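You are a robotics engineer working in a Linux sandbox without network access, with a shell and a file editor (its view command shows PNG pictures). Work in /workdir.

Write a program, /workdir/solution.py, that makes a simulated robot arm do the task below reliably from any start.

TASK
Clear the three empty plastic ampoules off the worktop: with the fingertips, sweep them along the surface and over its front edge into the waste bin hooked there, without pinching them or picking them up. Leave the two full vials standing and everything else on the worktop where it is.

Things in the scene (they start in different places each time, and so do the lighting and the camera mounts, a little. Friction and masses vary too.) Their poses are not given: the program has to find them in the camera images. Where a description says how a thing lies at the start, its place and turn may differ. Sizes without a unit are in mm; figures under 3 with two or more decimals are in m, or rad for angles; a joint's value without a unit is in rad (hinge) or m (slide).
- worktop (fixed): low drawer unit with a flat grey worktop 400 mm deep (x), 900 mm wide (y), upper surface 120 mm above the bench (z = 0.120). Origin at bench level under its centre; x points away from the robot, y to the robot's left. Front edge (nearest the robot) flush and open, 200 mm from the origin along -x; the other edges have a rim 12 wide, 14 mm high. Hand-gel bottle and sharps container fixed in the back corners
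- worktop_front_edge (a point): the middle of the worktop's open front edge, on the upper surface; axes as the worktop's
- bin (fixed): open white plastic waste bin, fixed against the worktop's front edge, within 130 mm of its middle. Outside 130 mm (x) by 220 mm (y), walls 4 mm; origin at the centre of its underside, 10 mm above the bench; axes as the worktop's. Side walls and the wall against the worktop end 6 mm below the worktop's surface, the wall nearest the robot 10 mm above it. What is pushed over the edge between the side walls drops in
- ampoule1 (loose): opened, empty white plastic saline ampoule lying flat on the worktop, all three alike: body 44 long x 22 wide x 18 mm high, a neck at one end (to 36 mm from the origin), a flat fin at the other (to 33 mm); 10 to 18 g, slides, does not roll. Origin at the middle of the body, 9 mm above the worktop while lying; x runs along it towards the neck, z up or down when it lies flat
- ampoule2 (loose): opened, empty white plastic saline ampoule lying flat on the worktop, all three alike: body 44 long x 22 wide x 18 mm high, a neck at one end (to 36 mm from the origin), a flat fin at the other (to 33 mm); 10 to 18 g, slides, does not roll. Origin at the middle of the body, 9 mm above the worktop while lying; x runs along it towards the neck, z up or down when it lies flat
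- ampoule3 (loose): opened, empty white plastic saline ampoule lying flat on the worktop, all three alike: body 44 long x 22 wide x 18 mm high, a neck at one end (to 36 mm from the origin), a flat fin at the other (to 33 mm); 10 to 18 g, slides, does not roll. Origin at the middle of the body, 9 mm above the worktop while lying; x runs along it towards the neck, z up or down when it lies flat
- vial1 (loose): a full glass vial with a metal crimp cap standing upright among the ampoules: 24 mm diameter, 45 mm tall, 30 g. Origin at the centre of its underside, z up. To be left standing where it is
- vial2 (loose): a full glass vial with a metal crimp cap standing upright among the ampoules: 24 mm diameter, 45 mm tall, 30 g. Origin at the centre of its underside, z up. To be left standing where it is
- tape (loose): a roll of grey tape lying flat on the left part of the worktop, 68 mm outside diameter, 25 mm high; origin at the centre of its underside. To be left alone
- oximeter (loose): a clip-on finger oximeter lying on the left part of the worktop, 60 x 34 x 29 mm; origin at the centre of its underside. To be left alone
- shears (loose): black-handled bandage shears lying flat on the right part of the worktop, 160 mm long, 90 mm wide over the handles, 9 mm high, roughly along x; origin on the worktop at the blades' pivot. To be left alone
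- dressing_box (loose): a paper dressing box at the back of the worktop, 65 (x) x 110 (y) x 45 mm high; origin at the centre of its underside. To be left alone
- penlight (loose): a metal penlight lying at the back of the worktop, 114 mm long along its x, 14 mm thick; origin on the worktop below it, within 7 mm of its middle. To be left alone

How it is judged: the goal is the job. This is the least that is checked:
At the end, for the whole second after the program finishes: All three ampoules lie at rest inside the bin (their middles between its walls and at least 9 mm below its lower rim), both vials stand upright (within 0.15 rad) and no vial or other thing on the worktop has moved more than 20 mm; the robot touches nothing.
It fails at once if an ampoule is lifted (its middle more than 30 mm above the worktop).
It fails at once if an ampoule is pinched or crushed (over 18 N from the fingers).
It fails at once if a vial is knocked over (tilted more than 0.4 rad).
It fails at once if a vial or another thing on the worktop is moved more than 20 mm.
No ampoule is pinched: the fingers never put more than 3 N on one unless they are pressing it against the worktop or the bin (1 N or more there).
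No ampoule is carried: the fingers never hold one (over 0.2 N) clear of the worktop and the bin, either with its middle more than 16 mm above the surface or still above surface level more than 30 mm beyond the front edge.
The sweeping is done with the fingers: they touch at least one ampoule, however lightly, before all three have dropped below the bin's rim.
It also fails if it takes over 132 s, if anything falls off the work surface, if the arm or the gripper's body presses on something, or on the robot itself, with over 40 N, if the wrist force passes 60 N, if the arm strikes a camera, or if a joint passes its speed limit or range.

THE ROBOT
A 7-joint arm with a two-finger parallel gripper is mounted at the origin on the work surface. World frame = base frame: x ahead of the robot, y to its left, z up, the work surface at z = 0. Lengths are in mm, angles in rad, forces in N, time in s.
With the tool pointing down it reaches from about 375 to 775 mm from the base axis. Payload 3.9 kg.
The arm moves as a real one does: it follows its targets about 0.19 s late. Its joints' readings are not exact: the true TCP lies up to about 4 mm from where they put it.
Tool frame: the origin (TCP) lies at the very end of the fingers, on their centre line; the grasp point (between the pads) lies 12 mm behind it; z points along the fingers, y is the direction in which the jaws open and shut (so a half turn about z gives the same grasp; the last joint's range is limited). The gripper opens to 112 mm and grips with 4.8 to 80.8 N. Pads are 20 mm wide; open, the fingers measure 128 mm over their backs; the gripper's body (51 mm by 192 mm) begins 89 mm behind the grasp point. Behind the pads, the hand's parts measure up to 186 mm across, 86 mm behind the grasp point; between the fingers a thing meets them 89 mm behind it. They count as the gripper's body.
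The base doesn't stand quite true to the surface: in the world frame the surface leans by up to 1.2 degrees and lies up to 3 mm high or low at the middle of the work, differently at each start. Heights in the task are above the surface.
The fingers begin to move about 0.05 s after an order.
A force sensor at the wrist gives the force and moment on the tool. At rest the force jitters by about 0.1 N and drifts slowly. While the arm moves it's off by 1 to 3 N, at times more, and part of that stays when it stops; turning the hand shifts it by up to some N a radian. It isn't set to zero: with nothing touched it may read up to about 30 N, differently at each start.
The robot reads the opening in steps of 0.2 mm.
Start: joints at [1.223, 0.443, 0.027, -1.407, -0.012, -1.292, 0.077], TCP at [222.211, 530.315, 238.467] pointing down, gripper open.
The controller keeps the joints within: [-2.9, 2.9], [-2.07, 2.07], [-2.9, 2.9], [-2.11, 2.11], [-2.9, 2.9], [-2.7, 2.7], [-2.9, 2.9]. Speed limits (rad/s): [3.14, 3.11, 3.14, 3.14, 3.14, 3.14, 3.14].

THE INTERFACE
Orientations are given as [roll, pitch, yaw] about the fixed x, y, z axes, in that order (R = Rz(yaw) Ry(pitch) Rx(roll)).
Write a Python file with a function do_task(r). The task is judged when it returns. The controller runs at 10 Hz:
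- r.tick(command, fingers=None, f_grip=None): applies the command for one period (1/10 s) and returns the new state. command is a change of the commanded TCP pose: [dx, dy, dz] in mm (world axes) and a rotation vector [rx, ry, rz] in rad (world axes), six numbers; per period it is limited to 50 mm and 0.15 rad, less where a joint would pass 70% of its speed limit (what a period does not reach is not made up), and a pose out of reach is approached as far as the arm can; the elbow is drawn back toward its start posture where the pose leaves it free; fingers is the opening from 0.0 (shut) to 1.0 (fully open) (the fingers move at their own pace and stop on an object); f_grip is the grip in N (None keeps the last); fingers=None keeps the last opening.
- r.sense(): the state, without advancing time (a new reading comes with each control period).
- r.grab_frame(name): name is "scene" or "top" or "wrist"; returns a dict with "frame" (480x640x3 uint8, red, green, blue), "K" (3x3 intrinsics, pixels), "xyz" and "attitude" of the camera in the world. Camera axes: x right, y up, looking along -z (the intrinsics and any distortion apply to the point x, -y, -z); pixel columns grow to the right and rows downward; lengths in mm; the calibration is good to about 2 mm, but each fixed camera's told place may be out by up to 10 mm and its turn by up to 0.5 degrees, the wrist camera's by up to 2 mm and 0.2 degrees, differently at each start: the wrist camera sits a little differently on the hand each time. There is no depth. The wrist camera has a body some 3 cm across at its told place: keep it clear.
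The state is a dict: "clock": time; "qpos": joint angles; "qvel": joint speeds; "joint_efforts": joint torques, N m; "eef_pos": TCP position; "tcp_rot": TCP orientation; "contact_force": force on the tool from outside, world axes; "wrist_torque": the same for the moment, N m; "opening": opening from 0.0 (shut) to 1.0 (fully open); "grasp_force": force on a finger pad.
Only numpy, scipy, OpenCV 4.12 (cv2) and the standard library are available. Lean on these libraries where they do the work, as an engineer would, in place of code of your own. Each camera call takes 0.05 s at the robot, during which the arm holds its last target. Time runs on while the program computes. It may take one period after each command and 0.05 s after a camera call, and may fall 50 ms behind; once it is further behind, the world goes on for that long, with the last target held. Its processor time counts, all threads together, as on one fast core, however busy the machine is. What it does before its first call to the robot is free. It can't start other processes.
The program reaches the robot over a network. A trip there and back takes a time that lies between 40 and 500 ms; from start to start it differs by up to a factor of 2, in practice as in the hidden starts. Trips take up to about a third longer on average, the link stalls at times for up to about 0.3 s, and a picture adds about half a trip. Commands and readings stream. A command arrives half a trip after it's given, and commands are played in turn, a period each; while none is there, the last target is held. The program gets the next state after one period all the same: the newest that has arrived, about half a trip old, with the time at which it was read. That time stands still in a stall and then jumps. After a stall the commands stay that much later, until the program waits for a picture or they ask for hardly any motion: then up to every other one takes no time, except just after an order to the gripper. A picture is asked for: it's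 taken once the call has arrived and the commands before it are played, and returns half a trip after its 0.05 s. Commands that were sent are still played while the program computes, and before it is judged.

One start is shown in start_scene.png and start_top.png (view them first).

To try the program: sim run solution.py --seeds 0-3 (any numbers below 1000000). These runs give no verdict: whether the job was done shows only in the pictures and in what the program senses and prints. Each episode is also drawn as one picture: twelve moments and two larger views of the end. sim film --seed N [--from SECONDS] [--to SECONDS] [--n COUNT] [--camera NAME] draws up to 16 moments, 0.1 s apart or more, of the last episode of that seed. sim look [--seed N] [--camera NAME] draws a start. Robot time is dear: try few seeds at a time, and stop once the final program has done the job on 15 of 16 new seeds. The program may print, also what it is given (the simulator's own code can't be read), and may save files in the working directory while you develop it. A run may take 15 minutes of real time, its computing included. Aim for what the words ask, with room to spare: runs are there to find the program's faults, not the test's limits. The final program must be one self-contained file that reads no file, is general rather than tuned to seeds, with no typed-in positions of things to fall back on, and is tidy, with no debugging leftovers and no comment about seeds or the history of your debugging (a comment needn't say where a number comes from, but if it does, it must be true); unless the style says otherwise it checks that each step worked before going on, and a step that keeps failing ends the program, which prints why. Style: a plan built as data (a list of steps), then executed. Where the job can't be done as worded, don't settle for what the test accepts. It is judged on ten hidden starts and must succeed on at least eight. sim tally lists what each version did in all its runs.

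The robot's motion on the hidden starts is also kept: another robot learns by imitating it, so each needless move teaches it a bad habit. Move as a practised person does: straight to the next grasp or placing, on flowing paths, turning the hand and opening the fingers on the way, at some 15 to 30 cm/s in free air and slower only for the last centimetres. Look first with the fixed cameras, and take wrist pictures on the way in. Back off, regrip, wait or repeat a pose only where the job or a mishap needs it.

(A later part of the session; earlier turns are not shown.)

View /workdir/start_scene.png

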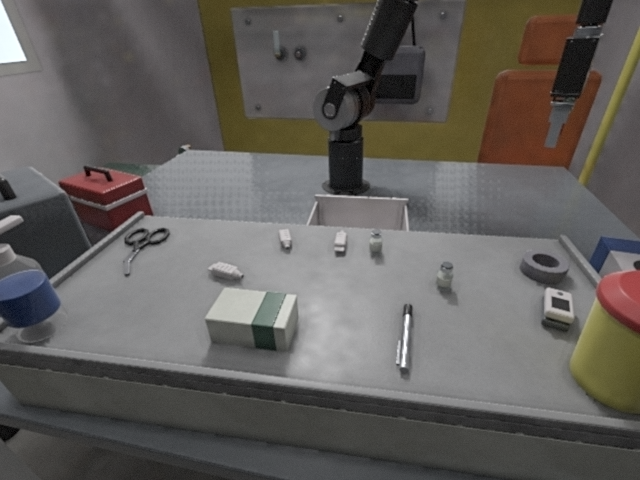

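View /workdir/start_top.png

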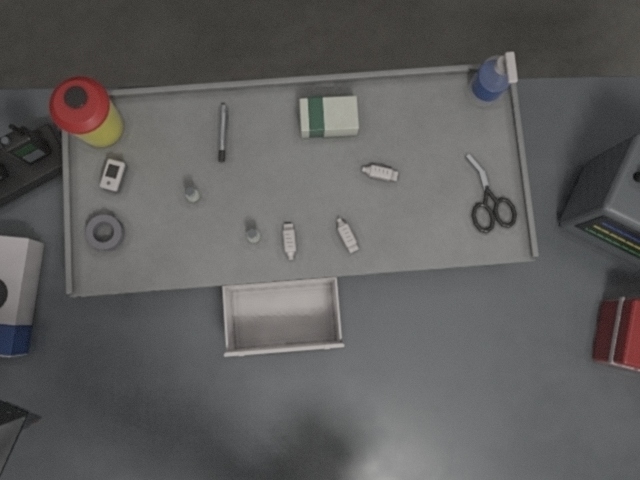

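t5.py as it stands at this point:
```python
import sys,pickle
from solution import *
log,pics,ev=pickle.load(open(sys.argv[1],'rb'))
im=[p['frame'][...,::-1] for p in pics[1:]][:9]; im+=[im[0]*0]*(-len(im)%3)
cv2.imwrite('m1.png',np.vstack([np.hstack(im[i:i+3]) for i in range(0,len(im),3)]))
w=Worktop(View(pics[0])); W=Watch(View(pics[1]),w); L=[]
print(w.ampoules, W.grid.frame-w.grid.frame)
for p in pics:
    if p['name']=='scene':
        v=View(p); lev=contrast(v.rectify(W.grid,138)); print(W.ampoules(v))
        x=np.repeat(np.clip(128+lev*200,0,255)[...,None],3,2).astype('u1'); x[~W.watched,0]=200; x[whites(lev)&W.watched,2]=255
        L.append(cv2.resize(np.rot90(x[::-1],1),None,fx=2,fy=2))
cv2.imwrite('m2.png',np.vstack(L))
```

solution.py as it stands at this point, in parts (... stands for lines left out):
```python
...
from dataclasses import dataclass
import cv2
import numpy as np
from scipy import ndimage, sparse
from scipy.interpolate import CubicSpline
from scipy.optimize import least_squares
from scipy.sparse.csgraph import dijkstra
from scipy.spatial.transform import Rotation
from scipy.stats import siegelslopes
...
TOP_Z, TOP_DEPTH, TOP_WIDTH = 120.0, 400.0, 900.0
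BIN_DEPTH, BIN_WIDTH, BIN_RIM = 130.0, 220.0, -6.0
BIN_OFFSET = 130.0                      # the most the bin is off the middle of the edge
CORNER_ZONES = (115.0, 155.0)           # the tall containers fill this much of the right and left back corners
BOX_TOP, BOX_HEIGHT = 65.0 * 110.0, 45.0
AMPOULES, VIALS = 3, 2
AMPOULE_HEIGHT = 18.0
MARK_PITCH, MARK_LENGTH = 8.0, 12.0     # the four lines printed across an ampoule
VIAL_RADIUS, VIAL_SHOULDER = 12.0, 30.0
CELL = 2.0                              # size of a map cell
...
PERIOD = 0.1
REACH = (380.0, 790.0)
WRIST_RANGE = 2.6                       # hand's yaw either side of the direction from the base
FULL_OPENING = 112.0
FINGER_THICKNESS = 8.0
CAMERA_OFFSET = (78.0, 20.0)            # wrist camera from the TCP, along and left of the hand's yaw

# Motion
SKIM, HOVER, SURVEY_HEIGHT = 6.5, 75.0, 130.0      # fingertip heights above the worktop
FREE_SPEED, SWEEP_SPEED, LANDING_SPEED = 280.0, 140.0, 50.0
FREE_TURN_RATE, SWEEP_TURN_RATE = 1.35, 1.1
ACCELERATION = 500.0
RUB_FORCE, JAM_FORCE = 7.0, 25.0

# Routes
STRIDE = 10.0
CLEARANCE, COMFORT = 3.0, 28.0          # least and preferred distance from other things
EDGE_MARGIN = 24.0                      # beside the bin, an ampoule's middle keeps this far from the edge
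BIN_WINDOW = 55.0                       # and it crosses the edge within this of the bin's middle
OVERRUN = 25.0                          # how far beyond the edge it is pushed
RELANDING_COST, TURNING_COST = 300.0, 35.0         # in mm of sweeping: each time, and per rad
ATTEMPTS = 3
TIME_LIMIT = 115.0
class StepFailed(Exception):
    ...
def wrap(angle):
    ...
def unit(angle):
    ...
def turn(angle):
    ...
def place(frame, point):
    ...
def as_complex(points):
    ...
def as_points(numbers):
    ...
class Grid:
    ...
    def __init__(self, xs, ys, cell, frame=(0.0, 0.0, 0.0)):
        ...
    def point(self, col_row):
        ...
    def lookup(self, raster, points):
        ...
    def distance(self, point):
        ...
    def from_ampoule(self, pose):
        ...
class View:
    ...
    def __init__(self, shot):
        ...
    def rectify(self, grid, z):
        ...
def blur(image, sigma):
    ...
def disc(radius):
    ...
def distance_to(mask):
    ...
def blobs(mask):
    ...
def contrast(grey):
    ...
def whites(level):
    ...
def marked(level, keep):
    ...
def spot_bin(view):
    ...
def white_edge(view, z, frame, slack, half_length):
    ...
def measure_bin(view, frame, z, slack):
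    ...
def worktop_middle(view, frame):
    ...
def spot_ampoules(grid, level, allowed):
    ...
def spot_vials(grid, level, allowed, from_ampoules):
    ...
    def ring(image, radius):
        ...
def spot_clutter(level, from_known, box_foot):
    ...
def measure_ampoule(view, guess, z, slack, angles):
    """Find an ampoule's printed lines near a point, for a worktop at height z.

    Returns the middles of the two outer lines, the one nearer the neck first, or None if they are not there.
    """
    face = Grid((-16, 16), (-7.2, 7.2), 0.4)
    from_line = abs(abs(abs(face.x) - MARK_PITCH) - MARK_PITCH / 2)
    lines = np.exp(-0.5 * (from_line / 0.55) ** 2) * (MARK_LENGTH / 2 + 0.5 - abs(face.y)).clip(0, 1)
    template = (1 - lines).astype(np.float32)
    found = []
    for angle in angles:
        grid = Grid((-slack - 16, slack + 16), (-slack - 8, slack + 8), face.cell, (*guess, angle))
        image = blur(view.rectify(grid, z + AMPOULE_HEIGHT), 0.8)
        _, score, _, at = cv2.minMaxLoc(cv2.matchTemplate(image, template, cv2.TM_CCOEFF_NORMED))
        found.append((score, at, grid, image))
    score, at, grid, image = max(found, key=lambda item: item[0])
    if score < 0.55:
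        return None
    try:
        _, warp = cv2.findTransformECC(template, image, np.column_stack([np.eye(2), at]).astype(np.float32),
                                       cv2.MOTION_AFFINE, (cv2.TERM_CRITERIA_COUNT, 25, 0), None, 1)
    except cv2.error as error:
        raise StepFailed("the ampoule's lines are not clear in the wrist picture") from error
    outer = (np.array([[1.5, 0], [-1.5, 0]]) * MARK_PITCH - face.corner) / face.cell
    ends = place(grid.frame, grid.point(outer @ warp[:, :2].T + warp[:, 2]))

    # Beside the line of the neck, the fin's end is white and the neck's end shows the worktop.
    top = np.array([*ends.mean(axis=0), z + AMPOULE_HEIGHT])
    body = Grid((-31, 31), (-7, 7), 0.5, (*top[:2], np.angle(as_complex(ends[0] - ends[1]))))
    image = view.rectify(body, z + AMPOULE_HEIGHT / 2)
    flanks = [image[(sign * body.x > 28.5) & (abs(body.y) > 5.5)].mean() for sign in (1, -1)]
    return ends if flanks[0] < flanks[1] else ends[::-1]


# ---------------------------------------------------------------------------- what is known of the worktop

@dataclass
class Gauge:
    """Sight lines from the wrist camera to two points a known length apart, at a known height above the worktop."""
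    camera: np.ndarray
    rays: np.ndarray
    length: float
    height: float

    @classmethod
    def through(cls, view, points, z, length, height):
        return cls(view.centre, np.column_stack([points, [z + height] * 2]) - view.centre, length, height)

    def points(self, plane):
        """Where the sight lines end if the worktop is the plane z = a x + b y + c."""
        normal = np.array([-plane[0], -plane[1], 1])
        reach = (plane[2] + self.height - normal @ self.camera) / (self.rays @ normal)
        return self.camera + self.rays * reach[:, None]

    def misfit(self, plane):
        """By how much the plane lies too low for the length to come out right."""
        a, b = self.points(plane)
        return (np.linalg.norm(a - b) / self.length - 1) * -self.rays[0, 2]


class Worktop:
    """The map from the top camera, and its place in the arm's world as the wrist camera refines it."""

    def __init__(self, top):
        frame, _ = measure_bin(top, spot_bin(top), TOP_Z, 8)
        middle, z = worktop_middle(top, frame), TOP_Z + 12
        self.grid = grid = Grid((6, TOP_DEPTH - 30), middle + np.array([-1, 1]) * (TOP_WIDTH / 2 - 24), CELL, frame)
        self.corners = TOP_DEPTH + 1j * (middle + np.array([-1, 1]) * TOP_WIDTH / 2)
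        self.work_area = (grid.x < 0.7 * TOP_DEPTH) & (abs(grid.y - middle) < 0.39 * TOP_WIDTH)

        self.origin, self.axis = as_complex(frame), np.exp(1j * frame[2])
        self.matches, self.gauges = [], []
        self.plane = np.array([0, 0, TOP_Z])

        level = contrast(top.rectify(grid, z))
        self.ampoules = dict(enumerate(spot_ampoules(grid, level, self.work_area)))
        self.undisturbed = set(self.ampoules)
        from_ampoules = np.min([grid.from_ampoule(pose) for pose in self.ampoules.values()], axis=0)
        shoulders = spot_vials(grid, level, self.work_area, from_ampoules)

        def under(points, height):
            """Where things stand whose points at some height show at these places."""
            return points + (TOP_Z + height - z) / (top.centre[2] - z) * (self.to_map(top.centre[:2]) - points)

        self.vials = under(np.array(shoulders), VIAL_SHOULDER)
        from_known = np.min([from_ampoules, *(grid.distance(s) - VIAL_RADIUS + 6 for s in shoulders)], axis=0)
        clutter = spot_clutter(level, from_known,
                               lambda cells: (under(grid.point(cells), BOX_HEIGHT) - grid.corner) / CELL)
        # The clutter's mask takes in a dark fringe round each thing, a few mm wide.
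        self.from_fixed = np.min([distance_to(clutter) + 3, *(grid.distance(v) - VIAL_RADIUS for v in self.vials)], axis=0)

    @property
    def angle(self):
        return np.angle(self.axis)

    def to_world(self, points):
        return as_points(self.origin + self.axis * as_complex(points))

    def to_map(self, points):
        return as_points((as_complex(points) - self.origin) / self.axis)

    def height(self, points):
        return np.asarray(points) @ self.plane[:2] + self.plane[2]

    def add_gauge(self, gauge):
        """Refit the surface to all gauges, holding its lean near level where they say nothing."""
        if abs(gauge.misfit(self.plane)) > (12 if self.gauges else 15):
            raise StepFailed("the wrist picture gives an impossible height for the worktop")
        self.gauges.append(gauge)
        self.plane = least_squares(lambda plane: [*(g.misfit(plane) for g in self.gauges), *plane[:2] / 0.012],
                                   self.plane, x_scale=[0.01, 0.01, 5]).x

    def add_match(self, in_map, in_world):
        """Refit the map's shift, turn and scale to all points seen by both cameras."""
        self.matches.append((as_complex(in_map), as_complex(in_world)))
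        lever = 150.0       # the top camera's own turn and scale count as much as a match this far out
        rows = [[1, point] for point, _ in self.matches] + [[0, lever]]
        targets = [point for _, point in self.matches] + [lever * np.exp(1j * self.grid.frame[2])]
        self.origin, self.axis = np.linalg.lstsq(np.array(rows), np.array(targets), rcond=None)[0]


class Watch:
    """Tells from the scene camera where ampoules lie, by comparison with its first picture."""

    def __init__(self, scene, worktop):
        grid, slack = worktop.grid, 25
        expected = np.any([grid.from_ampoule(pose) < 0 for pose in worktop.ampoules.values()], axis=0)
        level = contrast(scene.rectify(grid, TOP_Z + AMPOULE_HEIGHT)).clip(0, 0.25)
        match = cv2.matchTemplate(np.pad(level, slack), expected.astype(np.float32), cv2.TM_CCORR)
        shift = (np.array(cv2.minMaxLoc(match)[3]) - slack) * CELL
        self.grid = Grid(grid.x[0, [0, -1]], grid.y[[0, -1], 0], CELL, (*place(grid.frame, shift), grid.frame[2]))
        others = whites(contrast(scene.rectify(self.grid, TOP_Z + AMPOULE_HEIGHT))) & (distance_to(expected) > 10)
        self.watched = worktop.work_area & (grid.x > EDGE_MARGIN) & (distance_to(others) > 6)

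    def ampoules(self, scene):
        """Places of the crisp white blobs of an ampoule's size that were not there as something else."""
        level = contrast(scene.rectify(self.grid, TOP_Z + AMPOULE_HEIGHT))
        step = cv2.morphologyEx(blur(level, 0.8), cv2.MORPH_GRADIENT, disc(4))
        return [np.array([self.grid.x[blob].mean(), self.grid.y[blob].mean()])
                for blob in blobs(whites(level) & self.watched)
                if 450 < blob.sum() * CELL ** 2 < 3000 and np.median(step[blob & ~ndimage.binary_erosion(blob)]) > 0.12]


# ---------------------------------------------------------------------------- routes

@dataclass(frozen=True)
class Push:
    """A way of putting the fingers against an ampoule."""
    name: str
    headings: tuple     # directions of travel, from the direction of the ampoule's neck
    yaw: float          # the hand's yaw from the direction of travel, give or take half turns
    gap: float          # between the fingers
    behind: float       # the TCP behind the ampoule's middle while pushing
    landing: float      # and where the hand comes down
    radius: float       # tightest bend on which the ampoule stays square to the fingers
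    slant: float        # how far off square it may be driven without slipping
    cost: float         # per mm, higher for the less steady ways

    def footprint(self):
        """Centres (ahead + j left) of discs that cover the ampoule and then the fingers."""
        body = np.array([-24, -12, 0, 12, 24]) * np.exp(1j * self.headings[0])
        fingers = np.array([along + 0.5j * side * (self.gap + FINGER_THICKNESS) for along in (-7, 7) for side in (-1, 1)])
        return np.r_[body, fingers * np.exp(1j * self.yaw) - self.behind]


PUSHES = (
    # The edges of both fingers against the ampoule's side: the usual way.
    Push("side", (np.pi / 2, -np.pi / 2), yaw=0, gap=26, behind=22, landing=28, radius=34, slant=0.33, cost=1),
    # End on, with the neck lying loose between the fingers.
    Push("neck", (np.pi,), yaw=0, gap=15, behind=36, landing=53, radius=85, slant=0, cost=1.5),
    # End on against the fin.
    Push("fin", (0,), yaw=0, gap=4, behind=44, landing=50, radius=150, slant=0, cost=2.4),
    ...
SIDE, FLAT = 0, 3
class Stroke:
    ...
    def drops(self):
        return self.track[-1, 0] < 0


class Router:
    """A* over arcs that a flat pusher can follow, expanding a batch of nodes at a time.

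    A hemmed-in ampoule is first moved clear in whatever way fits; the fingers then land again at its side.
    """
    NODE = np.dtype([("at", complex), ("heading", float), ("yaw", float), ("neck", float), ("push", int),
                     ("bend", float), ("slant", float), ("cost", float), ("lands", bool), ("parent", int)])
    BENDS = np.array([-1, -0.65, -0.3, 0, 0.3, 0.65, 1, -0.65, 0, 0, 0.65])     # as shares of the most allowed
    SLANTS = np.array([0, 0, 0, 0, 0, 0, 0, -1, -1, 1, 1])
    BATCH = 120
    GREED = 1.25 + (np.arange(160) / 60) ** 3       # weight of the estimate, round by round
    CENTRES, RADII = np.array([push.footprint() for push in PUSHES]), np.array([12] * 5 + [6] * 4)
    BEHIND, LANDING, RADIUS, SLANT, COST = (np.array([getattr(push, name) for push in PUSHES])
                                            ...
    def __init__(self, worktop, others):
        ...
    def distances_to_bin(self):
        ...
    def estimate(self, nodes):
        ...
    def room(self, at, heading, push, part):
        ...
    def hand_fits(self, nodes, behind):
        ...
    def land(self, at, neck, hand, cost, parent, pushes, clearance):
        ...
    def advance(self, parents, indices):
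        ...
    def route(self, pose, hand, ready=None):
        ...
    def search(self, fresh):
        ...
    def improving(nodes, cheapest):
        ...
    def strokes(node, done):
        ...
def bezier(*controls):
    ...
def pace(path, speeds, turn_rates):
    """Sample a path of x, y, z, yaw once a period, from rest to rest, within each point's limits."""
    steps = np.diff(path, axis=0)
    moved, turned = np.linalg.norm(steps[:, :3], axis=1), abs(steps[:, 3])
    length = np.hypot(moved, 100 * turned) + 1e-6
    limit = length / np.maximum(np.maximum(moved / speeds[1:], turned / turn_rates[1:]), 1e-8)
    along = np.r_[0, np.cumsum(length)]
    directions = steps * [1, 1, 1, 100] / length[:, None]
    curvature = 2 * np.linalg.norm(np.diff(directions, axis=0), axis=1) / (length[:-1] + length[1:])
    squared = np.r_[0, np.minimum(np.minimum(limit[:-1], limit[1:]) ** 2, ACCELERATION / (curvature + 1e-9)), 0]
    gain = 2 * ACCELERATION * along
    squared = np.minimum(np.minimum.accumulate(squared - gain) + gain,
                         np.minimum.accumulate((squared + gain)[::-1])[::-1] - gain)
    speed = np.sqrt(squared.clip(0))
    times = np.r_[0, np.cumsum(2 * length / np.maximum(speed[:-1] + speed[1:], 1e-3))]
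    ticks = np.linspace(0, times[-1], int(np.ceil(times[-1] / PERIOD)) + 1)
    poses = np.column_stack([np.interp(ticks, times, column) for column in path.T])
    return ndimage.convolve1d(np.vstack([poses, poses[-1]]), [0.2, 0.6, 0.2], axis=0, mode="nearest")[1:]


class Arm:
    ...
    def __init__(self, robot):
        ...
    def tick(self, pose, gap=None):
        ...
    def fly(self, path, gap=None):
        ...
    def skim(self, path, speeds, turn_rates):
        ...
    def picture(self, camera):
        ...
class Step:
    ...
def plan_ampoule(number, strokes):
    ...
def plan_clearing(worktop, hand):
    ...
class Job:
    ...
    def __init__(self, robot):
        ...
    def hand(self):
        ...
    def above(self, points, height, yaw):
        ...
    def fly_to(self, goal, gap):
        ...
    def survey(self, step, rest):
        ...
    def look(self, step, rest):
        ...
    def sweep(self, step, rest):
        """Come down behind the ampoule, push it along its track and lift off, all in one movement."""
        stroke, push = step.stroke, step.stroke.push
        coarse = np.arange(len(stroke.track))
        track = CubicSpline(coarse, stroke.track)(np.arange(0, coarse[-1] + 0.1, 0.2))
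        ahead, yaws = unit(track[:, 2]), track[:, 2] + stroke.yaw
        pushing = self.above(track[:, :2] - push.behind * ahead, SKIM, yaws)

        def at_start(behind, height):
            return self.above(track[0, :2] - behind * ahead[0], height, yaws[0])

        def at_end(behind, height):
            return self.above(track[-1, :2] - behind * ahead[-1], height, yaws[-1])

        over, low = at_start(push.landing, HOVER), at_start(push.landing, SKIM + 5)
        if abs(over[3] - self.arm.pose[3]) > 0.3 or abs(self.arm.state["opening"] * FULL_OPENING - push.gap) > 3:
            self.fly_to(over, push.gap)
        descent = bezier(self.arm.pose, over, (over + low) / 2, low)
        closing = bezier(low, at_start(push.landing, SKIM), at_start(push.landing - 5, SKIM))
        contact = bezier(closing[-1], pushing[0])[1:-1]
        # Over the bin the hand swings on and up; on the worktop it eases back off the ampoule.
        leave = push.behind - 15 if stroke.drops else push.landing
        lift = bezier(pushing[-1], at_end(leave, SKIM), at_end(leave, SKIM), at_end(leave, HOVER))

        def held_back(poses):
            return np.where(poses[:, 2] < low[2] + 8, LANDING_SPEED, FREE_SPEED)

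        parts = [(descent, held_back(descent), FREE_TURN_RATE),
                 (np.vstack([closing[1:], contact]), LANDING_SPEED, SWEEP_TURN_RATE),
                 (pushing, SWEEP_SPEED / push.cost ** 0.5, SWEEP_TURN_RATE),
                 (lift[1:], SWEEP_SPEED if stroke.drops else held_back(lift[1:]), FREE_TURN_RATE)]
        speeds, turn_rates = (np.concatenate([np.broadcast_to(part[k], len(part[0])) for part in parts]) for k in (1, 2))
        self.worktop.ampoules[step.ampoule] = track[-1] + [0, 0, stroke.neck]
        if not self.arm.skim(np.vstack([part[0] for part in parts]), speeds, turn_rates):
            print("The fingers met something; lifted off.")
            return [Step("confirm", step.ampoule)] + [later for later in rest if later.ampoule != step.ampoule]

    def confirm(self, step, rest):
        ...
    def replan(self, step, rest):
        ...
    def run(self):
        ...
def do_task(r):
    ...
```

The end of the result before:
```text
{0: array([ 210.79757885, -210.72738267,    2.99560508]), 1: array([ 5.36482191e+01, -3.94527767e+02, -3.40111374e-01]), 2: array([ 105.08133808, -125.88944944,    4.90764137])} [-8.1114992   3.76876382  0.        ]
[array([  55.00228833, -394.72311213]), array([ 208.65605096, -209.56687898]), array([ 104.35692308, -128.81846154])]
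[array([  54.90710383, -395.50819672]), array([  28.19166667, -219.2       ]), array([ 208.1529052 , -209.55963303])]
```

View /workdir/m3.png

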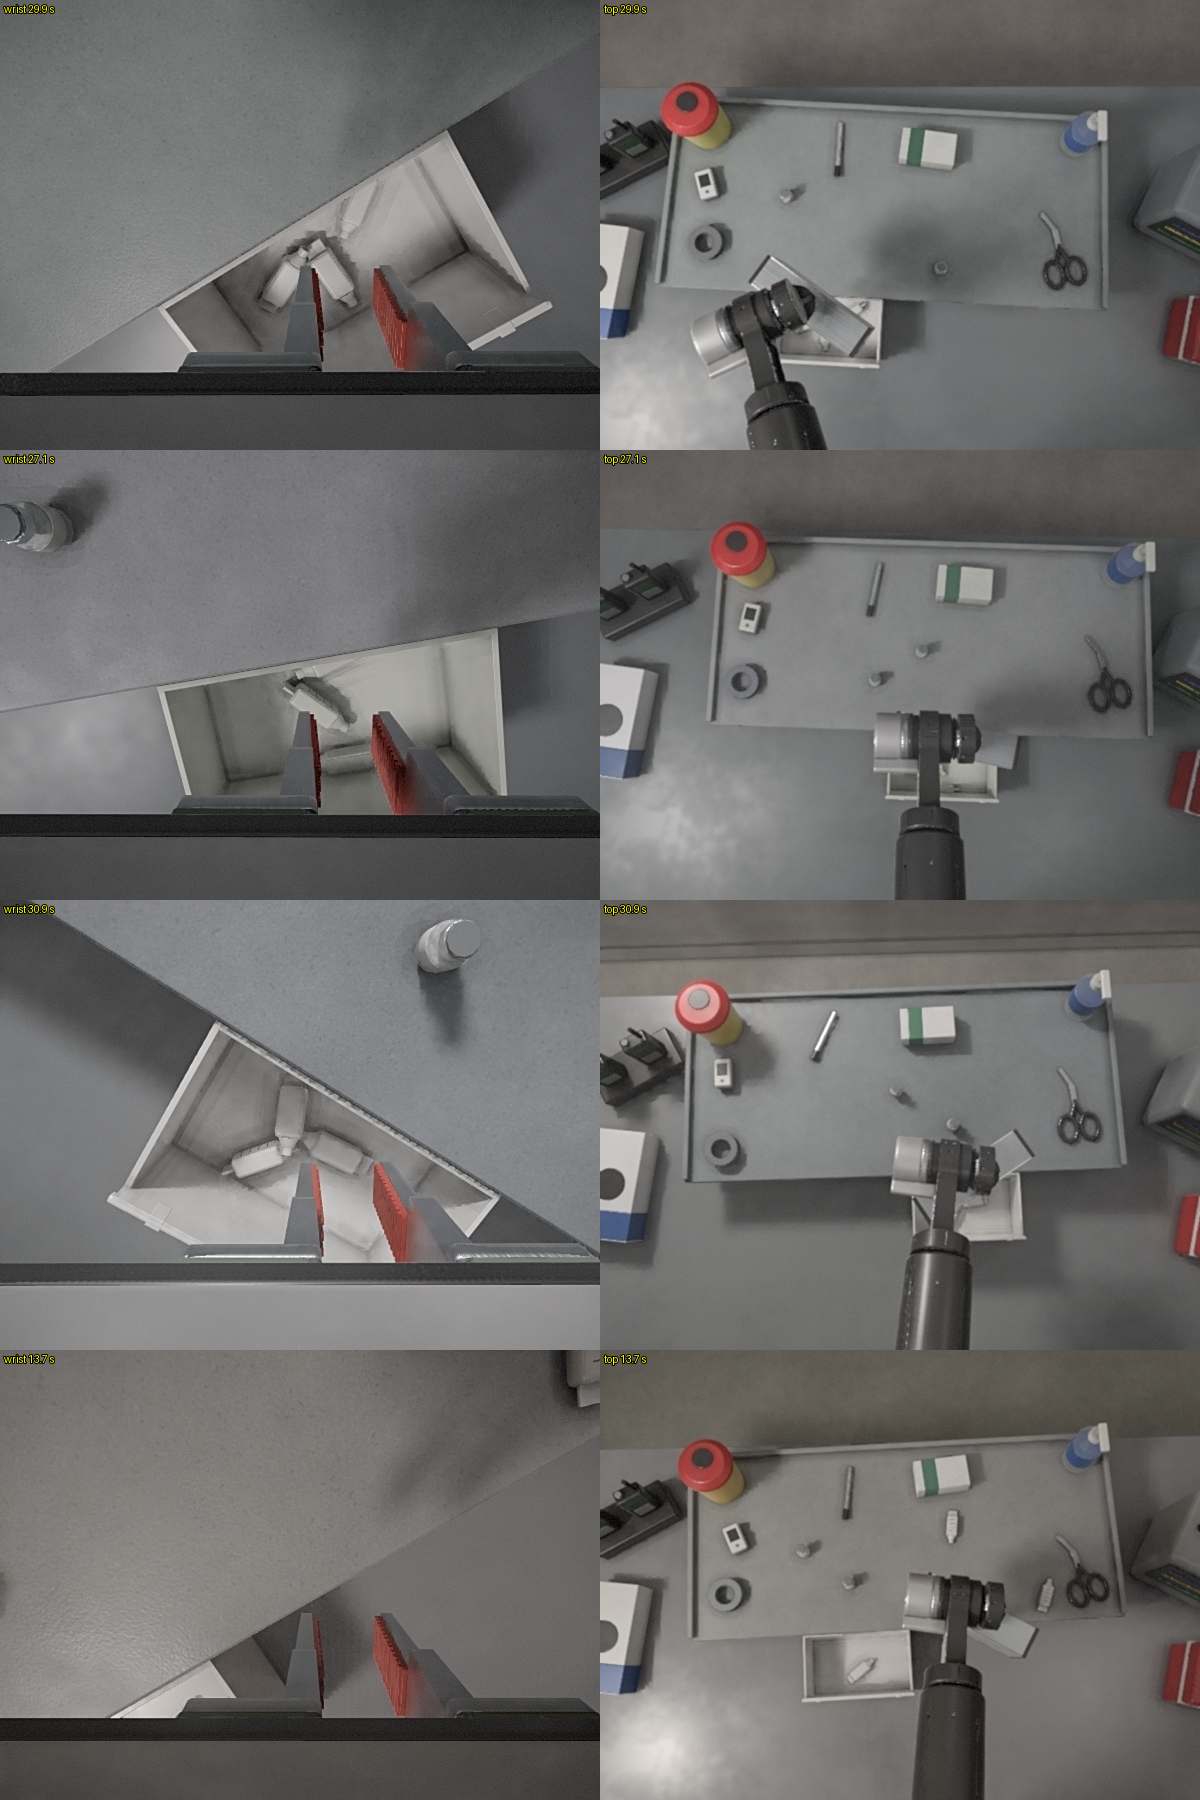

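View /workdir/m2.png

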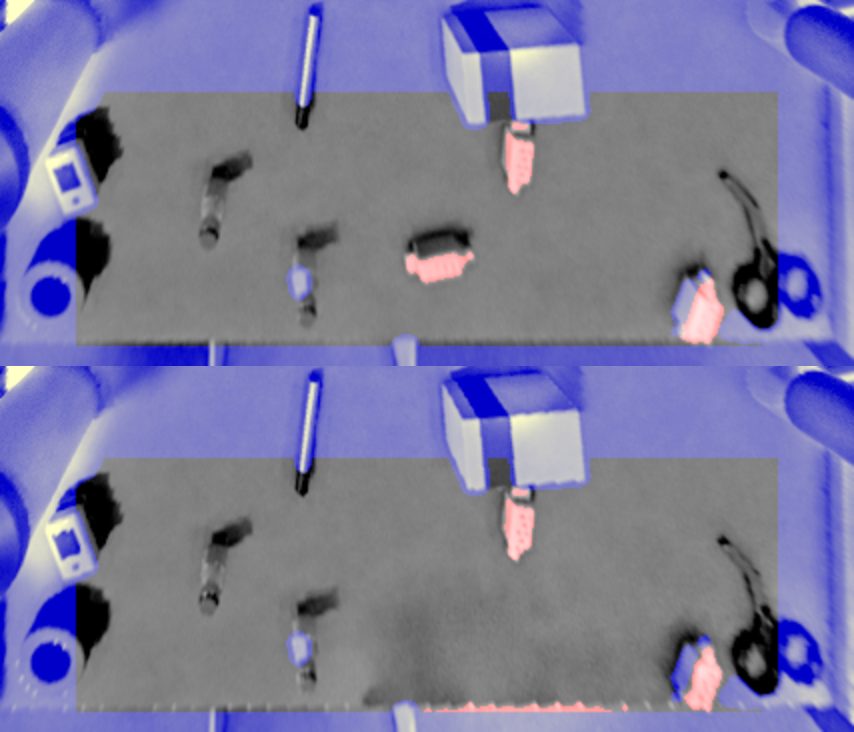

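```bash
cd /workdir; python3 - <<'E'
s=open('solution.py').read()
a=s.index("        self.watched = worktop.work_area"); b=s.index("# ---------------------------------------------------------------------------- routes")
s=s[:a]+'''        # Seen from behind, an ampoule close to the edge shows against the bench or the bin instead.
        self.watched = worktop.work_area & (grid.x > 36) & (distance_to(others) > 6)

    def ampoules(self, scene):
        """Places of the crisp white blobs of an ampoule's size that were not there as something else."""
        level = contrast(scene.rectify(self.grid, TOP_Z + AMPOULE_HEIGHT))
        step = cv2.morphologyEx(blur(level, 0.8), cv2.MORPH_GRADIENT, disc(4))
        found = []
        for blob in blobs(ndimage.binary_opening(whites(level) & self.watched, disc(6))):
            points = np.column_stack([self.grid.x[blob], self.grid.y[blob]])
            crisp = np.median(step[blob & ~ndimage.binary_erosion(blob)]) > 0.12
            if crisp and len(points) * CELL ** 2 > 400 and np.ptp(points, axis=0).max() < 90:
                found.append(points.mean(axis=0))
        return found


'''+s[b:]
open('solution.py','w').write(s)
E
sed -i "s/if n=='look': extra+=/if n=='look' and step.ampoule in w.ampoules: extra+=/" wrap.txt
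for f in logs/*.pkl; do python3 t5.py $f | tail -n +2; done
cat > t6.py <<'E'
import sys,pickle,numpy as np,cv2
rows=[]
for f in sys.argv[1:]:
    log,pics,ev=pickle.load(open(f,'rb'))
    t=np.array([l[1]['clock'] for l in log]); p=np.array([l[1]['eef_pos'] for l in log]); c=np.array([l[0] for l in log]); pl=ev[-1][3]
    h=p[:,2]-p[:,:2]@pl[:2]-pl[2]
    im=np.full((420,1800,3),255,'u1')
    def plot(x,y,col): cv2.polylines(im,[np.c_[x,410-y].astype('i4')],False,col,1)
    for y in range(0,401,100): plot(np.array([0,1800]),np.array([y,y]),(220,220,220))
    k=np.arange(len(t))*1800/len(t)
    plot(k,np.linalg.norm(c[:,:3],axis=1)*10,(255,0,0)); plot(k,abs(c[:,5])*1000,(0,160,0)); plot(k,np.clip(h,0,20)*20,(0,0,255))
    for q in pics: plot(np.array([1,1])*q['tick']*1800/len(t),np.array([0,400]),(0,0,0))
    rows.append(im); print(f,'min h',h.min().round(1),'q7',np.abs([l[1]['qpos'][6] for l in log]).max().round(2))
cv2.imwrite('m1.png',np.vstack(rows))
E
python3 t6.py logs/0112.pkl logs/9535.pkl logs/4674.pkl
```

View /workdir/m1.png

```text
[array([ 184.96527778, -353.97222222]), array([191.40890688, -55.50607287]), array([58.45692884, 98.51685393])]
[array([ 186.42352941, -352.31176471]), array([191.6627451 , -55.23921569])]
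[array([ 186.39528024, -352.28908555])]
[]
[array([121.0625 , -24.96875]), array([ 86.95444685, 136.60303688]), array([ 74.06896552, 318.26959248])]
[array([ 87.00431034, 136.38362069]), array([ 74.169279  , 318.25705329])]
[array([ 74.169279  , 318.25705329])]
[]
[array([  58.88319088, -395.98860399]), array([ 207.97952218, -209.84982935]), array([ 103.7337884 , -127.74061433])]
[array([  59.12318841, -396.9057971 ]), array([ 207.12903226, -209.79354839])]
[array([ 121.82278481, -194.77637131]), array([101.75      , -63.18382353]), array([181.86122449, 117.94285714])]
[array([ 123.21804511, -194.44360902]), array([182.10483871, 117.82258065])]
[array([ 123.77205882, -193.63235294])]
[]
logs/0112.pkl min h 0.3 q7 1.81
logs/9535.pkl min h 1.2 q7 0.98
logs/4674.pkl min h 1.2 q7 1.33
```

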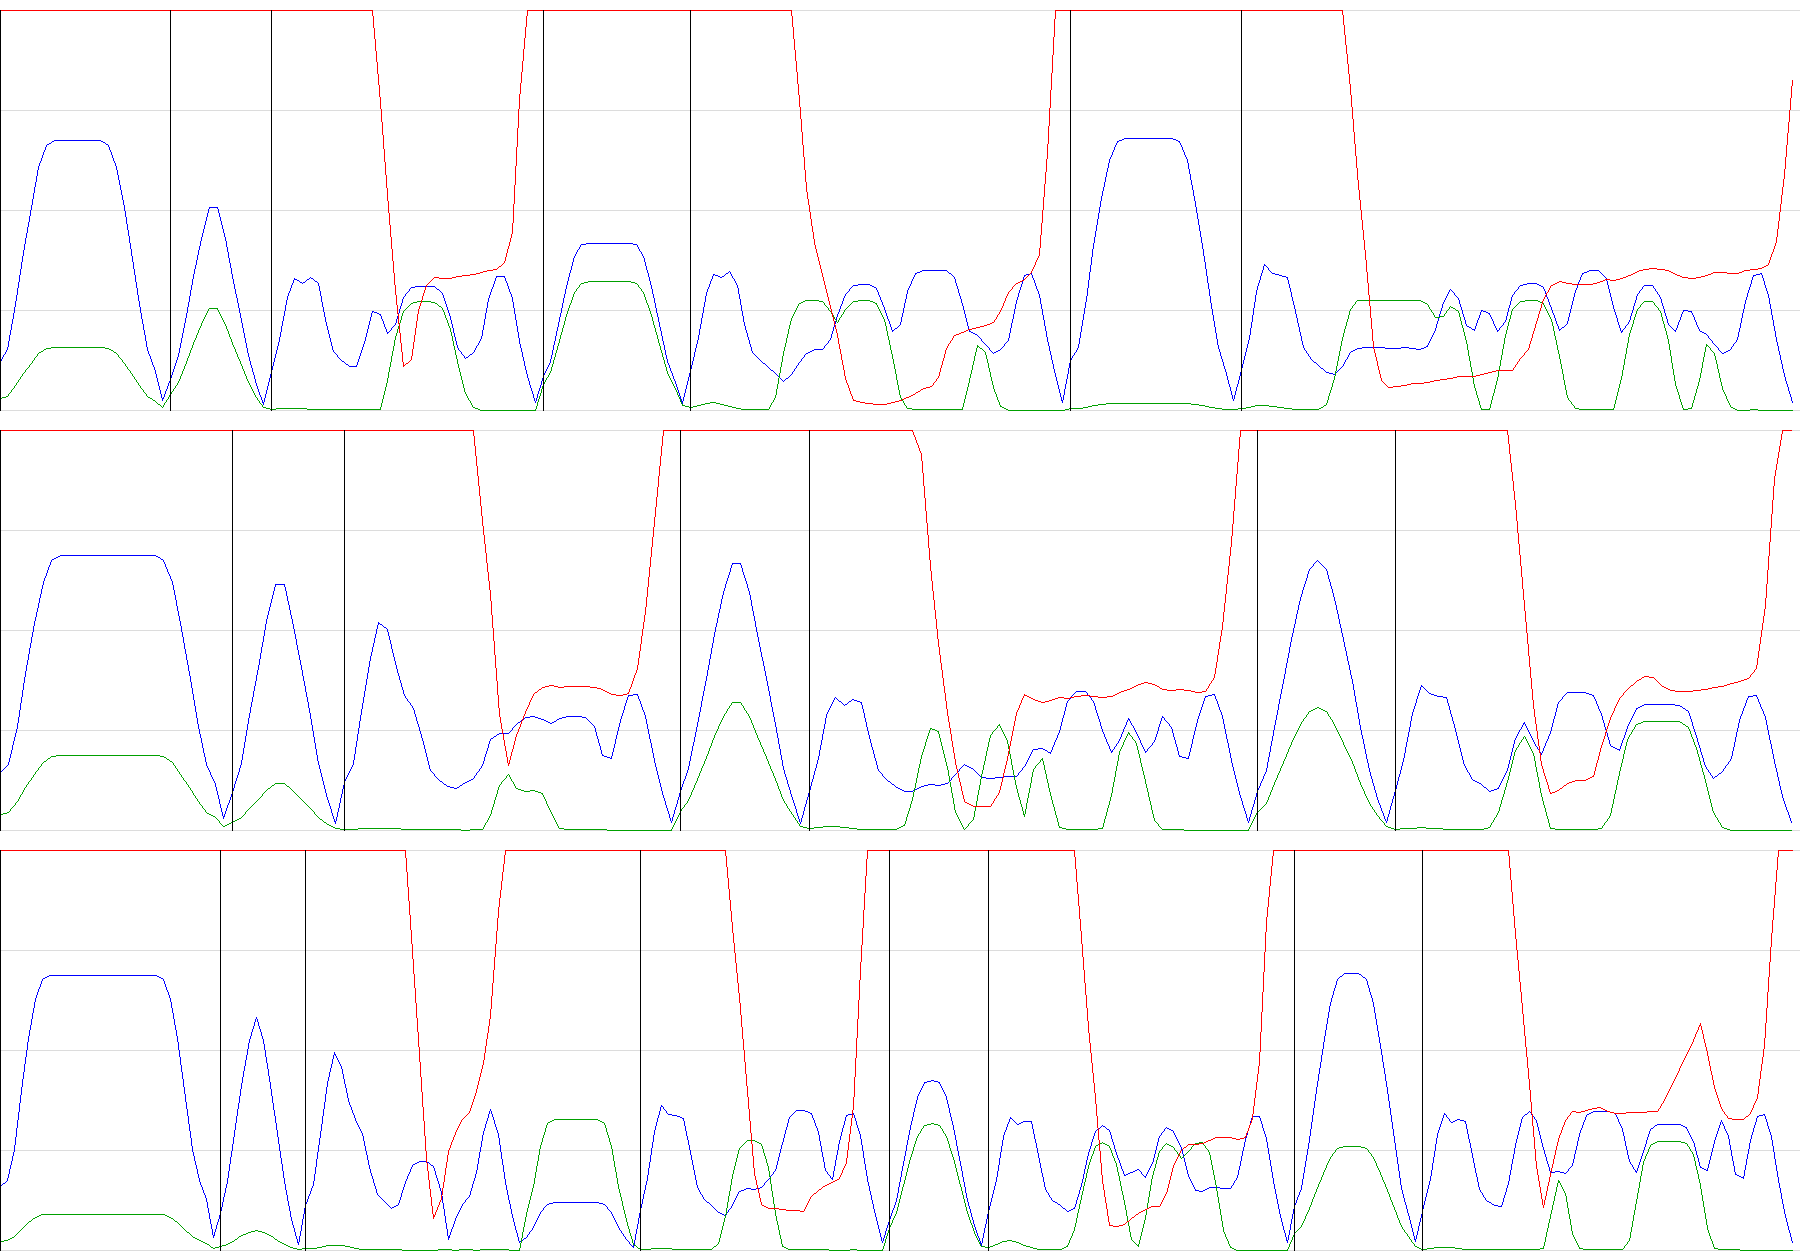

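```bash
cd /workdir; python3 - <<'E'
import pickle,numpy as np
np.set_printoptions(suppress=True,linewidth=200)
log,pics,ev=pickle.load(open('logs/0112.pkl','rb'))
c=np.cumsum([l[0] for l in log],0)[:,:3]+log[0][1]['eef_pos']
e=[x for x in ev if x[0]=='sweep'][1]
for k in range(e[1],e[2]):
    s=log[k][1]; print(k,s['clock'],c[k].round(1),s['eef_pos'].round(1),s['qvel'].round(2),s['joint_efforts'][[1,3,5]].round(1),s['tcp_rot'][:2].round(3))
E
```

```text
89 12.3583 [646.2 125.8 202. ] [646.3 129.7 203.9] [-0.    0.01  0.01  0.01 -0.01  0.    0.02] [-26.3  18.9  -1.3] [-3.14   0.001]
90 12.475 [645.9 118.6 201.1] [646.4 129.7 203.2] [-0.    0.01  0.    0.   -0.   -0.01  0.01] [-26.3  18.9  -1.4] [-3.141  0.001]
91 12.5833 [645.5 107.4 198.2] [646.4 129.7 202.9] [-0. -0.  0. -0.  0.  0. -0.] [-26.2  18.9  -1.4] [-3.141  0.   ]
92 12.6833 [645.   95.4 191.9] [646.4 129.6 202.8] [-0.02 -0.    0.02 -0.   -0.02 -0.   -0.  ] [-29.6  17.   -1.2] [-3.141  0.   ]
93 12.775 [644.7  86.5 182.1] [646.8 128.5 202.3] [-0.07 -0.    0.08  0.   -0.05  0.    0.  ] [-42.8   9.2  -0.3] [ 3.141 -0.001]
94 12.8833 [644.5  81.2 169.3] [646.3 124.4 199.9] [-0.13 -0.01  0.11 -0.1  -0.07  0.04 -0.1 ] [-64.5   5.    1.6] [ 3.136 -0.002]
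95 12.9833 [644.4  78.9 157. ] [645.6 116.6 196.9] [-0.18 -0.07  0.11 -0.16 -0.08  0.11 -0.16] [-62.7   5.8   1.4] [ 3.135 -0.003]
96 13.0833 [644.4  78.4 148.5] [645.5 105.9 194.5] [-0.2  -0.07  0.1  -0.19 -0.07  0.16 -0.18] [-56.8   5.6   1.5] [ 3.137 -0.002]
97 13.1833 [644.4  78.3 142.7] [645.4  95.5 189.7] [-0.17 -0.03  0.1  -0.22 -0.06  0.21 -0.16] [-53.8   5.2   1.6] [ 3.14  -0.001]
98 13.25 [644.4  78.5 137.8] [645.3  89.8 184.3] [-0.15  0.    0.1  -0.23 -0.05  0.25 -0.14] [-53.4   5.3   1.5] [ 3.141 -0.001]
99 13.3667 [644.5  80.2 134. ] [645.1  83.  173.4] [-0.1   0.    0.1  -0.22 -0.05  0.27 -0.07] [-32.9   6.5   1.5] [-3.139  0.001]
100 13.475 [644.9  83.5 132.4] [645.4  80.1 164.3] [-0.07  0.03  0.1  -0.17 -0.05  0.23 -0.02] [-20.3   6.5   1.4] [-3.136  0.002]
101 13.5667 [646.2  86.1 132.2] [645.2  79.2 155.8] [-0.05  0.06  0.09 -0.13 -0.05  0.17  0.  ] [-24.4   6.7   1.4] [-3.136  0.002]
102 13.6667 [648.   89.1 132.2] [644.8  78.9 147.4] [-0.05  0.05  0.09 -0.1  -0.05  0.14  0.  ] [-26.6   6.8   1.4] [-3.139  0.001]
103 13.7667 [649.6  93.6 132.3] [644.6  79.2 140.9] [-0.04  0.04  0.09 -0.07 -0.06  0.1   0.05] [-26.9   6.9   1.4] [-3.14   0.001]
104 13.8667 [650.6  99.2 132.3] [644.7  80.6 136.5] [-0.02  0.02  0.1  -0.04 -0.07  0.06  0.  ] [-27.4   7.    1.3] [-3.141  0.   ]
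105 13.9833 [650.7 105.3 132.3] [645.3  83.4 133.8] [-0.06  0.    0.18 -0.01 -0.13  0.02 -0.3 ] [-29.    6.8   1.3] [ 3.142 -0.   ]
106 14.0833 [650.2 111.3 132.4] [646.4  86.2 132.2] [-0.09  0.    0.24 -0.   -0.17  0.   -0.55] [-35.7   7.1   1.3] [ 3.14  -0.001]
107 14.1667 [648.2 118.  132.4] [647.3  88.9 130.7] [-0.1  -0.    0.28 -0.   -0.2  -0.   -0.7 ] [-42.3   8.    0.9] [ 3.139 -0.001]
108 14.2417 [643.8 126.4 132.5] [648.3  91.9 129.3] [-0.1  -0.    0.29 -0.   -0.21  0.   -0.78] [-49.    8.1   0.5] [ 3.138 -0.001]
109 14.375 [637.4 136.  132.6] [650.   98.3 127.2] [-0.08  0.    0.27  0.01 -0.19 -0.   -0.79] [-62.3   5.3  -0. ] [3.136 0.   ]
110 14.4833 [629.5 145.6 132.7] [650.3 104.2 126.1] [-0.07 -0.03  0.27 -0.04 -0.19  0.   -0.83] [-61.6   6.1  -0.2] [3.135 0.001]
111 14.5667 [620.5 154.3 132.7] [649.8 109.3 126.1] [-0.05 -0.05  0.26 -0.06 -0.18 -0.   -0.8 ] [-61.1   5.8   0. ] [3.135 0.002]
112 14.6833 [610.6 162.  132.8] [646.9 116.9 126.1] [-0.01 -0.08  0.22 -0.12 -0.15 -0.   -0.73] [-62.1   5.1   1.4] [3.134 0.004]
113 14.775 [600.3 168.4 132.9] [643.1 123.6 126.1] [-0.   -0.1   0.21 -0.16 -0.14  0.06 -0.74] [-62.4   4.9   1.3] [3.133 0.005]
114 14.875 [591.3 173.  132.9] [637.9 130.8 126.2] [ 0.   -0.13  0.21 -0.22 -0.13  0.08 -0.77] [-62.1   4.7   1.3] [3.134 0.006]
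115 14.975 [583.9 175.7 133. ] [631.2 137.9 126.4] [ 0.02 -0.15  0.2  -0.26 -0.13  0.09 -0.81] [-61.4   4.6   1.4] [3.134 0.006]
116 15.0833 [575.5 177.3 133. ] [622.2 146.9 126.6] [ 0.03 -0.17  0.19 -0.3  -0.11  0.11 -0.83] [-60.5   4.5   1.4] [3.135 0.007]
117 15.1833 [563.8 179.1 133. ] [612.8 154.8 126.8] [ 0.03 -0.18  0.18 -0.31 -0.1   0.12 -0.83] [-59.    4.7   1.3] [3.136 0.008]
118 15.2833 [550.3 181.2 133. ] [603.2 161.6 127.1] [ 0.03 -0.17  0.15 -0.3  -0.07  0.11 -0.76] [-56.6   5.2   1.4] [3.137 0.008]
119 15.3667 [536.5 183.4 133.1] [595.7 166.  127.4] [ 0.03 -0.16  0.1  -0.27 -0.04  0.1  -0.61] [-55.1   5.4   1.4] [3.138 0.009]
120 15.4583 [522.7 185.5 133.1] [588.1 169.3 127.6] [ 0.06 -0.14  0.03 -0.25 -0.    0.11 -0.37] [-55.8   4.9   1.4] [3.139 0.009]
121 15.5833 [508.8 187.7 133.2] [577.1 173.3 128.1] [ 0.13 -0.18  0.   -0.29  0.    0.13 -0.11] [-61.1   4.    1.4] [3.138 0.007]
122 15.6833 [495.1 189.8 133.2] [565.9 177.9 129.6] [ 0.16 -0.21 -0.08 -0.33  0.08  0.15 -0.  ] [-55.3   3.7   1.4] [3.138 0.004]
123 15.775 [481.9 191.9 133.2] [554.3 180.3 130.3] [ 0.16 -0.21 -0.1  -0.35  0.07  0.15 -0.  ] [-54.7   3.9   1.4] [3.138 0.003]
124 15.8583 [471.5 193.5 133.3] [543.2 182.  130.5] [ 0.17 -0.21 -0.1  -0.36  0.08  0.16  0.06] [-53.8   4.    1.4] [3.138 0.003]
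125 15.9583 [463.8 195.2 133.3] [529.6 184.2 130.6] [ 0.18 -0.21 -0.1  -0.36  0.08  0.15  0.08] [-52.7   4.    1.4] [3.138 0.003]
126 16.0833 [456.6 197.3 133.3] [512.4 186.9 130.8] [ 0.19 -0.21 -0.09 -0.35  0.07  0.14  0.09] [-51.1   4.1   1.4] [3.138 0.003]
127 16.175 [450.2 198.8 133.3] [499.9 188.9 131. ] [ 0.19 -0.2  -0.09 -0.33  0.07  0.13  0.1 ] [-49.4   4.3   1.4] [3.138 0.003]
128 16.275 [444.6 199.2 133.6] [487.1 190.9 131.2] [ 0.18 -0.18 -0.09 -0.29  0.07  0.11  0.08] [-48.1   4.8   1.4] [3.138 0.003]
129 16.3667 [438.9 199.2 135.5] [476.9 192.6 131.8] [ 0.16 -0.16 -0.07 -0.23  0.05  0.09  0.  ] [-46.    5.1   1.4] [3.139 0.002]
130 16.4833 [435.1 199.1 141.4] [466.5 194.7 132.7] [ 0.09 -0.14 -0.   -0.19  0.02  0.07 -0.31] [-45.    4.7   1.4] [3.14  0.001]
131 16.5833 [433.3 199.1 152.1] [459.2 195.4 133.2] [ 0.06 -0.11  0.   -0.17 -0.    0.06 -0.39] [-44.3   4.8   1.3] [3.14 0.  ]
132 16.6833 [432.7 199.  165.6] [452.9 195.6 133.4] [ 0.06 -0.1   0.   -0.14  0.    0.05 -0.29] [-43.3   5.3   1.4] [ 3.139 -0.   ]
133 16.7667 [432.5 199.  179.2] [448.2 196.5 133.8] [ 0.07 -0.09 -0.   -0.11  0.03  0.03 -0.17] [-45.3   5.    1.3] [ 3.139 -0.   ]
134 16.85 [432.5 199.  190.7] [443.4 198.4 134.7] [ 0.08 -0.1  -0.   -0.09  0.04  0.   -0.08] [-46.7   5.8   1. ] [3.141 0.001]
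135 16.975 [432.5 199.  197.7] [438.9 201.5 139.9] [ 0.08 -0.13 -0.06  0.    0.04 -0.13 -0.04] [-47.    7.5  -1.9] [-3.139 -0.003]
136 17.0833 [432.5 199.  201.1] [433.  199.  147.6] [ 0.06 -0.15 -0.06  0.06  0.04 -0.27 -0.03] [-45.7  21.   -1.5] [3.141 0.003]
137 17.15 [432.5 199.  201.9] [431.6 198.3 155. ] [ 0.05 -0.15 -0.06  0.16  0.04 -0.29 -0.03] [-44.4  19.9  -1.5] [3.14  0.004]
```

```bash
cd /workdir; python3 - <<'E'
s=open('solution.py').read()
def rep(a,b,c=1):
    global s
    assert s.count(a)>=1,a
    s=s.replace(a,b)
rep("SKIM, HOVER, SURVEY_HEIGHT = 6.5, 75.0, 130.0      # fingertip heights above the worktop\n",
"SKIM, HOVER, SURVEY_HEIGHT = 7.5, 75.0, 130.0      # fingertip heights above the worktop\nSAG = 1.5                               # the shoulder sticks as it reverses: the tips run low inwards, high outwards\n")
rep("    cost: float         # per mm, higher for the less steady ways\n","    cost: float         # per mm, higher for the less steady ways\n    height: float = SKIM\n")
rep("slant=0, cost=2.4)","slant=0, cost=2.4, height=SKIM - 1.5)")
rep("    # End on against the fin.","    # End on against the fin, low enough to meet its edge.")
rep('''    directions = steps * [1, 1, 1, 100] / length[:, None]
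''','''    directions = steps[:, :3] / (moved[:, None] + 1e-3)
''')
a=s.index("        coarse = np.arange(len(stroke.track))"); b=s.index("        def held_back")
s=s[:a]+'''        track = stroke.smooth_track()
        ahead, yaws = unit(track[:, 2]), track[:, 2] + stroke.yaw
        outwards = np.gradient(np.linalg.norm(self.worktop.to_world(track[:, :2]), axis=1))
        heights = push.height - SAG * ndimage.gaussian_filter1d(np.sign(outwards), 8, mode="nearest")

        def hand_at(k, behind, height=None):
            return self.above(track[k, :2] - behind * ahead[k], heights[k] if height is None else height, yaws[k])

        over, low = hand_at(0, push.landing, HOVER), hand_at(0, push.landing, heights[0] + 5)
        if abs(over[3] - self.arm.pose[3]) > 0.3 or abs(self.arm.state["opening"] * FULL_OPENING - push.gap) > 3:
            self.fly_to(over, push.gap)
        descent = bezier(self.arm.pose, over, (over + low) / 2, low)
        closing = bezier(low, hand_at(0, push.landing), hand_at(0, push.landing - 5), hand_at(0, push.behind))
        pushing = hand_at(slice(None), push.behind)
        # Over the bin the hand swings on and up; on the worktop it eases back off the ampoule.
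        leave = push.behind - 28 if stroke.drops else push.landing
        lift = bezier(pushing[-1], hand_at(-1, leave), hand_at(-1, leave, HOVER / 3), hand_at(-1, leave, HOVER))

'''+s[b:]
rep('''(np.vstack([closing[1:], contact]), LANDING_SPEED''','''(closing[1:-1], LANDING_SPEED''')
rep('''(lift[1:], SWEEP_SPEED if stroke.drops else held_back(lift[1:]), FREE_TURN_RATE)''','''(lift[1:], FREE_SPEED if stroke.drops else held_back(lift[1:]), FREE_TURN_RATE)''')
rep('''        return self.track[-1, 0] < 0
''','''        return self.track[-1, 0] < 0

    def smooth_track(self):
        """The track with its changes of bend eased, in steps of a fifth of a stride."""
        padded = np.pad(self.track, ((4, 4), (0, 0)), "reflect", reflect_type="odd")
        eased = ndimage.gaussian_filter1d(padded, 0.9, axis=0)[4:-4]
        return CubicSpline(np.arange(len(eased)), eased)(np.arange(0, len(eased) - 0.9, 0.2))
''')
open('solution.py','w').write(s)
w=open('wrap.txt').read()
w=w.replace("step.stroke.track[:,:2])))","step.stroke.track[:,:2]),w.to_world(w.vials),len(_cur['r'].pics)))")
open('wrap.txt','w').write(w)
E
rm logs/*; cat solution.py wrap.txt > dev.py; time sim run dev.py --seeds 9,38,14,21
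```

```text
seed 9: ran (33.9 s, 0.59 s of it while the program computed)
  peaks (forces smoothed over 0.04 s; joint_speed as a share of its limit): {'wrist_N': 1.01, 'joint_speed': 0.4}
  printed:
    0.9 survey None misfits [-0.0] lean [-0. -0.] z 123.2 match [(0.0)]
    4.2 look 2 misfits [0.1, -0.1] lean [-0.16  0.11] z 123.1 match [(0.5), (0.5)] pose [ 105.33 -126.36   -1.36] was [ 105.08 -125.89   -1.38]
    6.2 sweep 2 side n=20 Fz 1.5
    10.5 confirm 2 
    11.1 look 0 misfits [0.1, 0.0, -0.1] lean [-0.2   0.13] z 123.1 match [(0.5), (1.5), (1.0)] pose [ 210.64 -209.78    3.01] was [ 210.8  -210.73    3.  ]
    13.6 sweep 0 side n=33 Fz 1.0
    18.5 confirm 0 
    19.1 look 1 misfits [0.1, -0.0, -0.1, 0.1] lean [-0.27  0.01] z 122.9 match [(0.6), (1.4), (1.0), (0.3)] pose [ 5.383e+01 -3.947e+02 -3.200e-01] was [ 5.3650e+01 -3.9453e+02 -3.4000e-01]
    21.7 sweep 1 flat n=5 Fz 1.1
    24.6 look 1 misfits [0.2, -0.1, -0.3, -0.5, 0.8] lean [-0.28 -0.1 ] z 122.8 match [(0.6), (1.4), (1.0), (0.3)] pose [ 6.7060e+01 -3.5939e+02 -3.1000e-01] was [ 6.6520e+01 -3.5677e+02 -3.2000e-01]
    26.8 sweep 1 side n=41 Fz 0.9
    31.8 confirm 1 
    All three ampoules were swept over the edge at the bin.
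    /workdir/logs/9082.pkl
seed 38: ran (25.87 s, 0.46 s of it while the program computed)
  peaks (forces smoothed over 0.04 s; joint_speed as a share of its limit): {'wrist_N': 1.55, 'joint_speed': 0.39}
  printed:
    0.8 survey None misfits [0.0] lean [0. 0.] z 123.2 match [(0.0)]
    4.4 look 1 misfits [-0.6, 0.6] lean [ 0.65 -0.37] z 124.0 match [(1.4), (1.4)] pose [  91.14 -103.91    0.93] was [  91.46 -105.25    0.88]
    6.3 sweep 1 side n=17 Fz 0.7
    9.8 confirm 1 
    10.4 look 2 misfits [-0.5, 0.8, -0.2] lean [ 0.47 -0.61] z 123.6 match [(1.8), (1.0), (0.8)] pose [147.04  38.74   1.19] was [147.22  37.96   1.16]
    12.2 sweep 2 side n=19 Fz 1.0
    15.7 confirm 2 
    16.2 look 0 misfits [-0.5, 0.7, -0.1, -0.1] lean [ 0.45 -0.7 ] z 123.6 match [(1.8), (1.0), (0.6), (0.2)] pose [181.02 186.96  -2.25] was [181.16 186.8    4.04]
    18.5 sweep 0 side n=33 Fz 1.0
    23.9 confirm 0 
    All three ampoules were swept over the edge at the bin.
    /workdir/logs/3826.pkl
seed 14: ran (31.79 s, 0.85 s of it while the program computed)
  peaks (forces smoothed over 0.04 s; joint_speed as a share of its limit): {'wrist_N': 0.96, 'joint_speed': 0.4}
  printed:
    0.8 survey None misfits [-0.0] lean [ 0. -0.] z 121.3 match [(0.0)]
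    4.4 look 0 misfits [-0.1, 0.1] lean [0.14 0.09] z 121.5 match [(0.7), (0.7)] pose [184.86  97.97  -1.72] was [185.52  98.21   4.58]
    6.4 sweep 0 side n=31 Fz 1.2
    12.3 confirm 0 
    12.8 look 1 misfits [-0.2, -0.1, 0.3] lean [ 0.35 -0.23] z 121.5 match [(0.4), (0.6), (0.8)] pose [ 185.59 -104.81    2.35] was [ 185.74 -105.64    2.34]
    15.8 sweep 1 side n=31 Fz 1.3
    21.2 confirm 1 
    21.7 look 2 misfits [-0.3, 0.1, -0.1, 0.3] lean [ 0.41 -0.43] z 121.5 match [(0.9), (0.5), (1.2), (0.8)] pose [ 154.   -284.23   -2.99] was [ 154.79 -284.14    3.31]
    24.0 sweep 2 side n=43 Fz 1.5
    29.9 confirm 2 
    All three ampoules were swept over the edge at the bin.
    /workdir/logs/8375.pkl
seed 21: ran (27.67 s, 0.53 s of it while the program computed)
  peaks (forces smoothed over 0.04 s; joint_speed as a share of its limit): {'wrist_N': 1.03, 'joint_speed': 0.37}
  printed:
    1.1 survey None misfits [-0.0] lean [0. 0.] z 126.2 match [(0.0)]
    4.3 look 2 misfits [0.4, -0.4] lean [-0.5  -0.59] z 125.0 match [(1.8), (1.8)] pose [ 76.29 128.48   0.16] was [ 78.07 129.05  -3.01]
    6.6 sweep 2 side n=20 Fz 1.1
    10.3 confirm 2 
    11.0 look 1 misfits [0.5, -0.2, -0.3] lean [-0.8  -0.38] z 124.8 match [(2.0), (1.2), (1.2)] pose [158.32  23.55   2.51] was [159.34  22.87  -3.81]
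    13.0 sweep 1 side n=21 Fz 0.7
    16.7 confirm 1 
    17.4 look 0 misfits [0.4, -0.0, -0.5, 0.1] lean [-0.75 -0.53] z 124.8 match [(2.3), (1.3), (1.6), (0.4)] pose [ 126.78 -353.87    2.22] was [ 126.74 -353.45    2.19]
    20.1 sweep 0 side n=45 Fz 1.8
    25.5 confirm 0 
    All three ampoules were swept over the edge at the bin.
    /workdir/logs/3187.pkl
seed 9 drawn, picture: /workdir/pics/film_14_9.png
seed 14 drawn, picture: /workdir/pics/film_14_14.png
seed 21 drawn, picture: /workdir/pics/film_14_21.png
seed 38 drawn, picture: /workdir/pics/film_14_38.png
4 run

real	1m28.164s
user	0m0.053s
sys	0m0.023s
```

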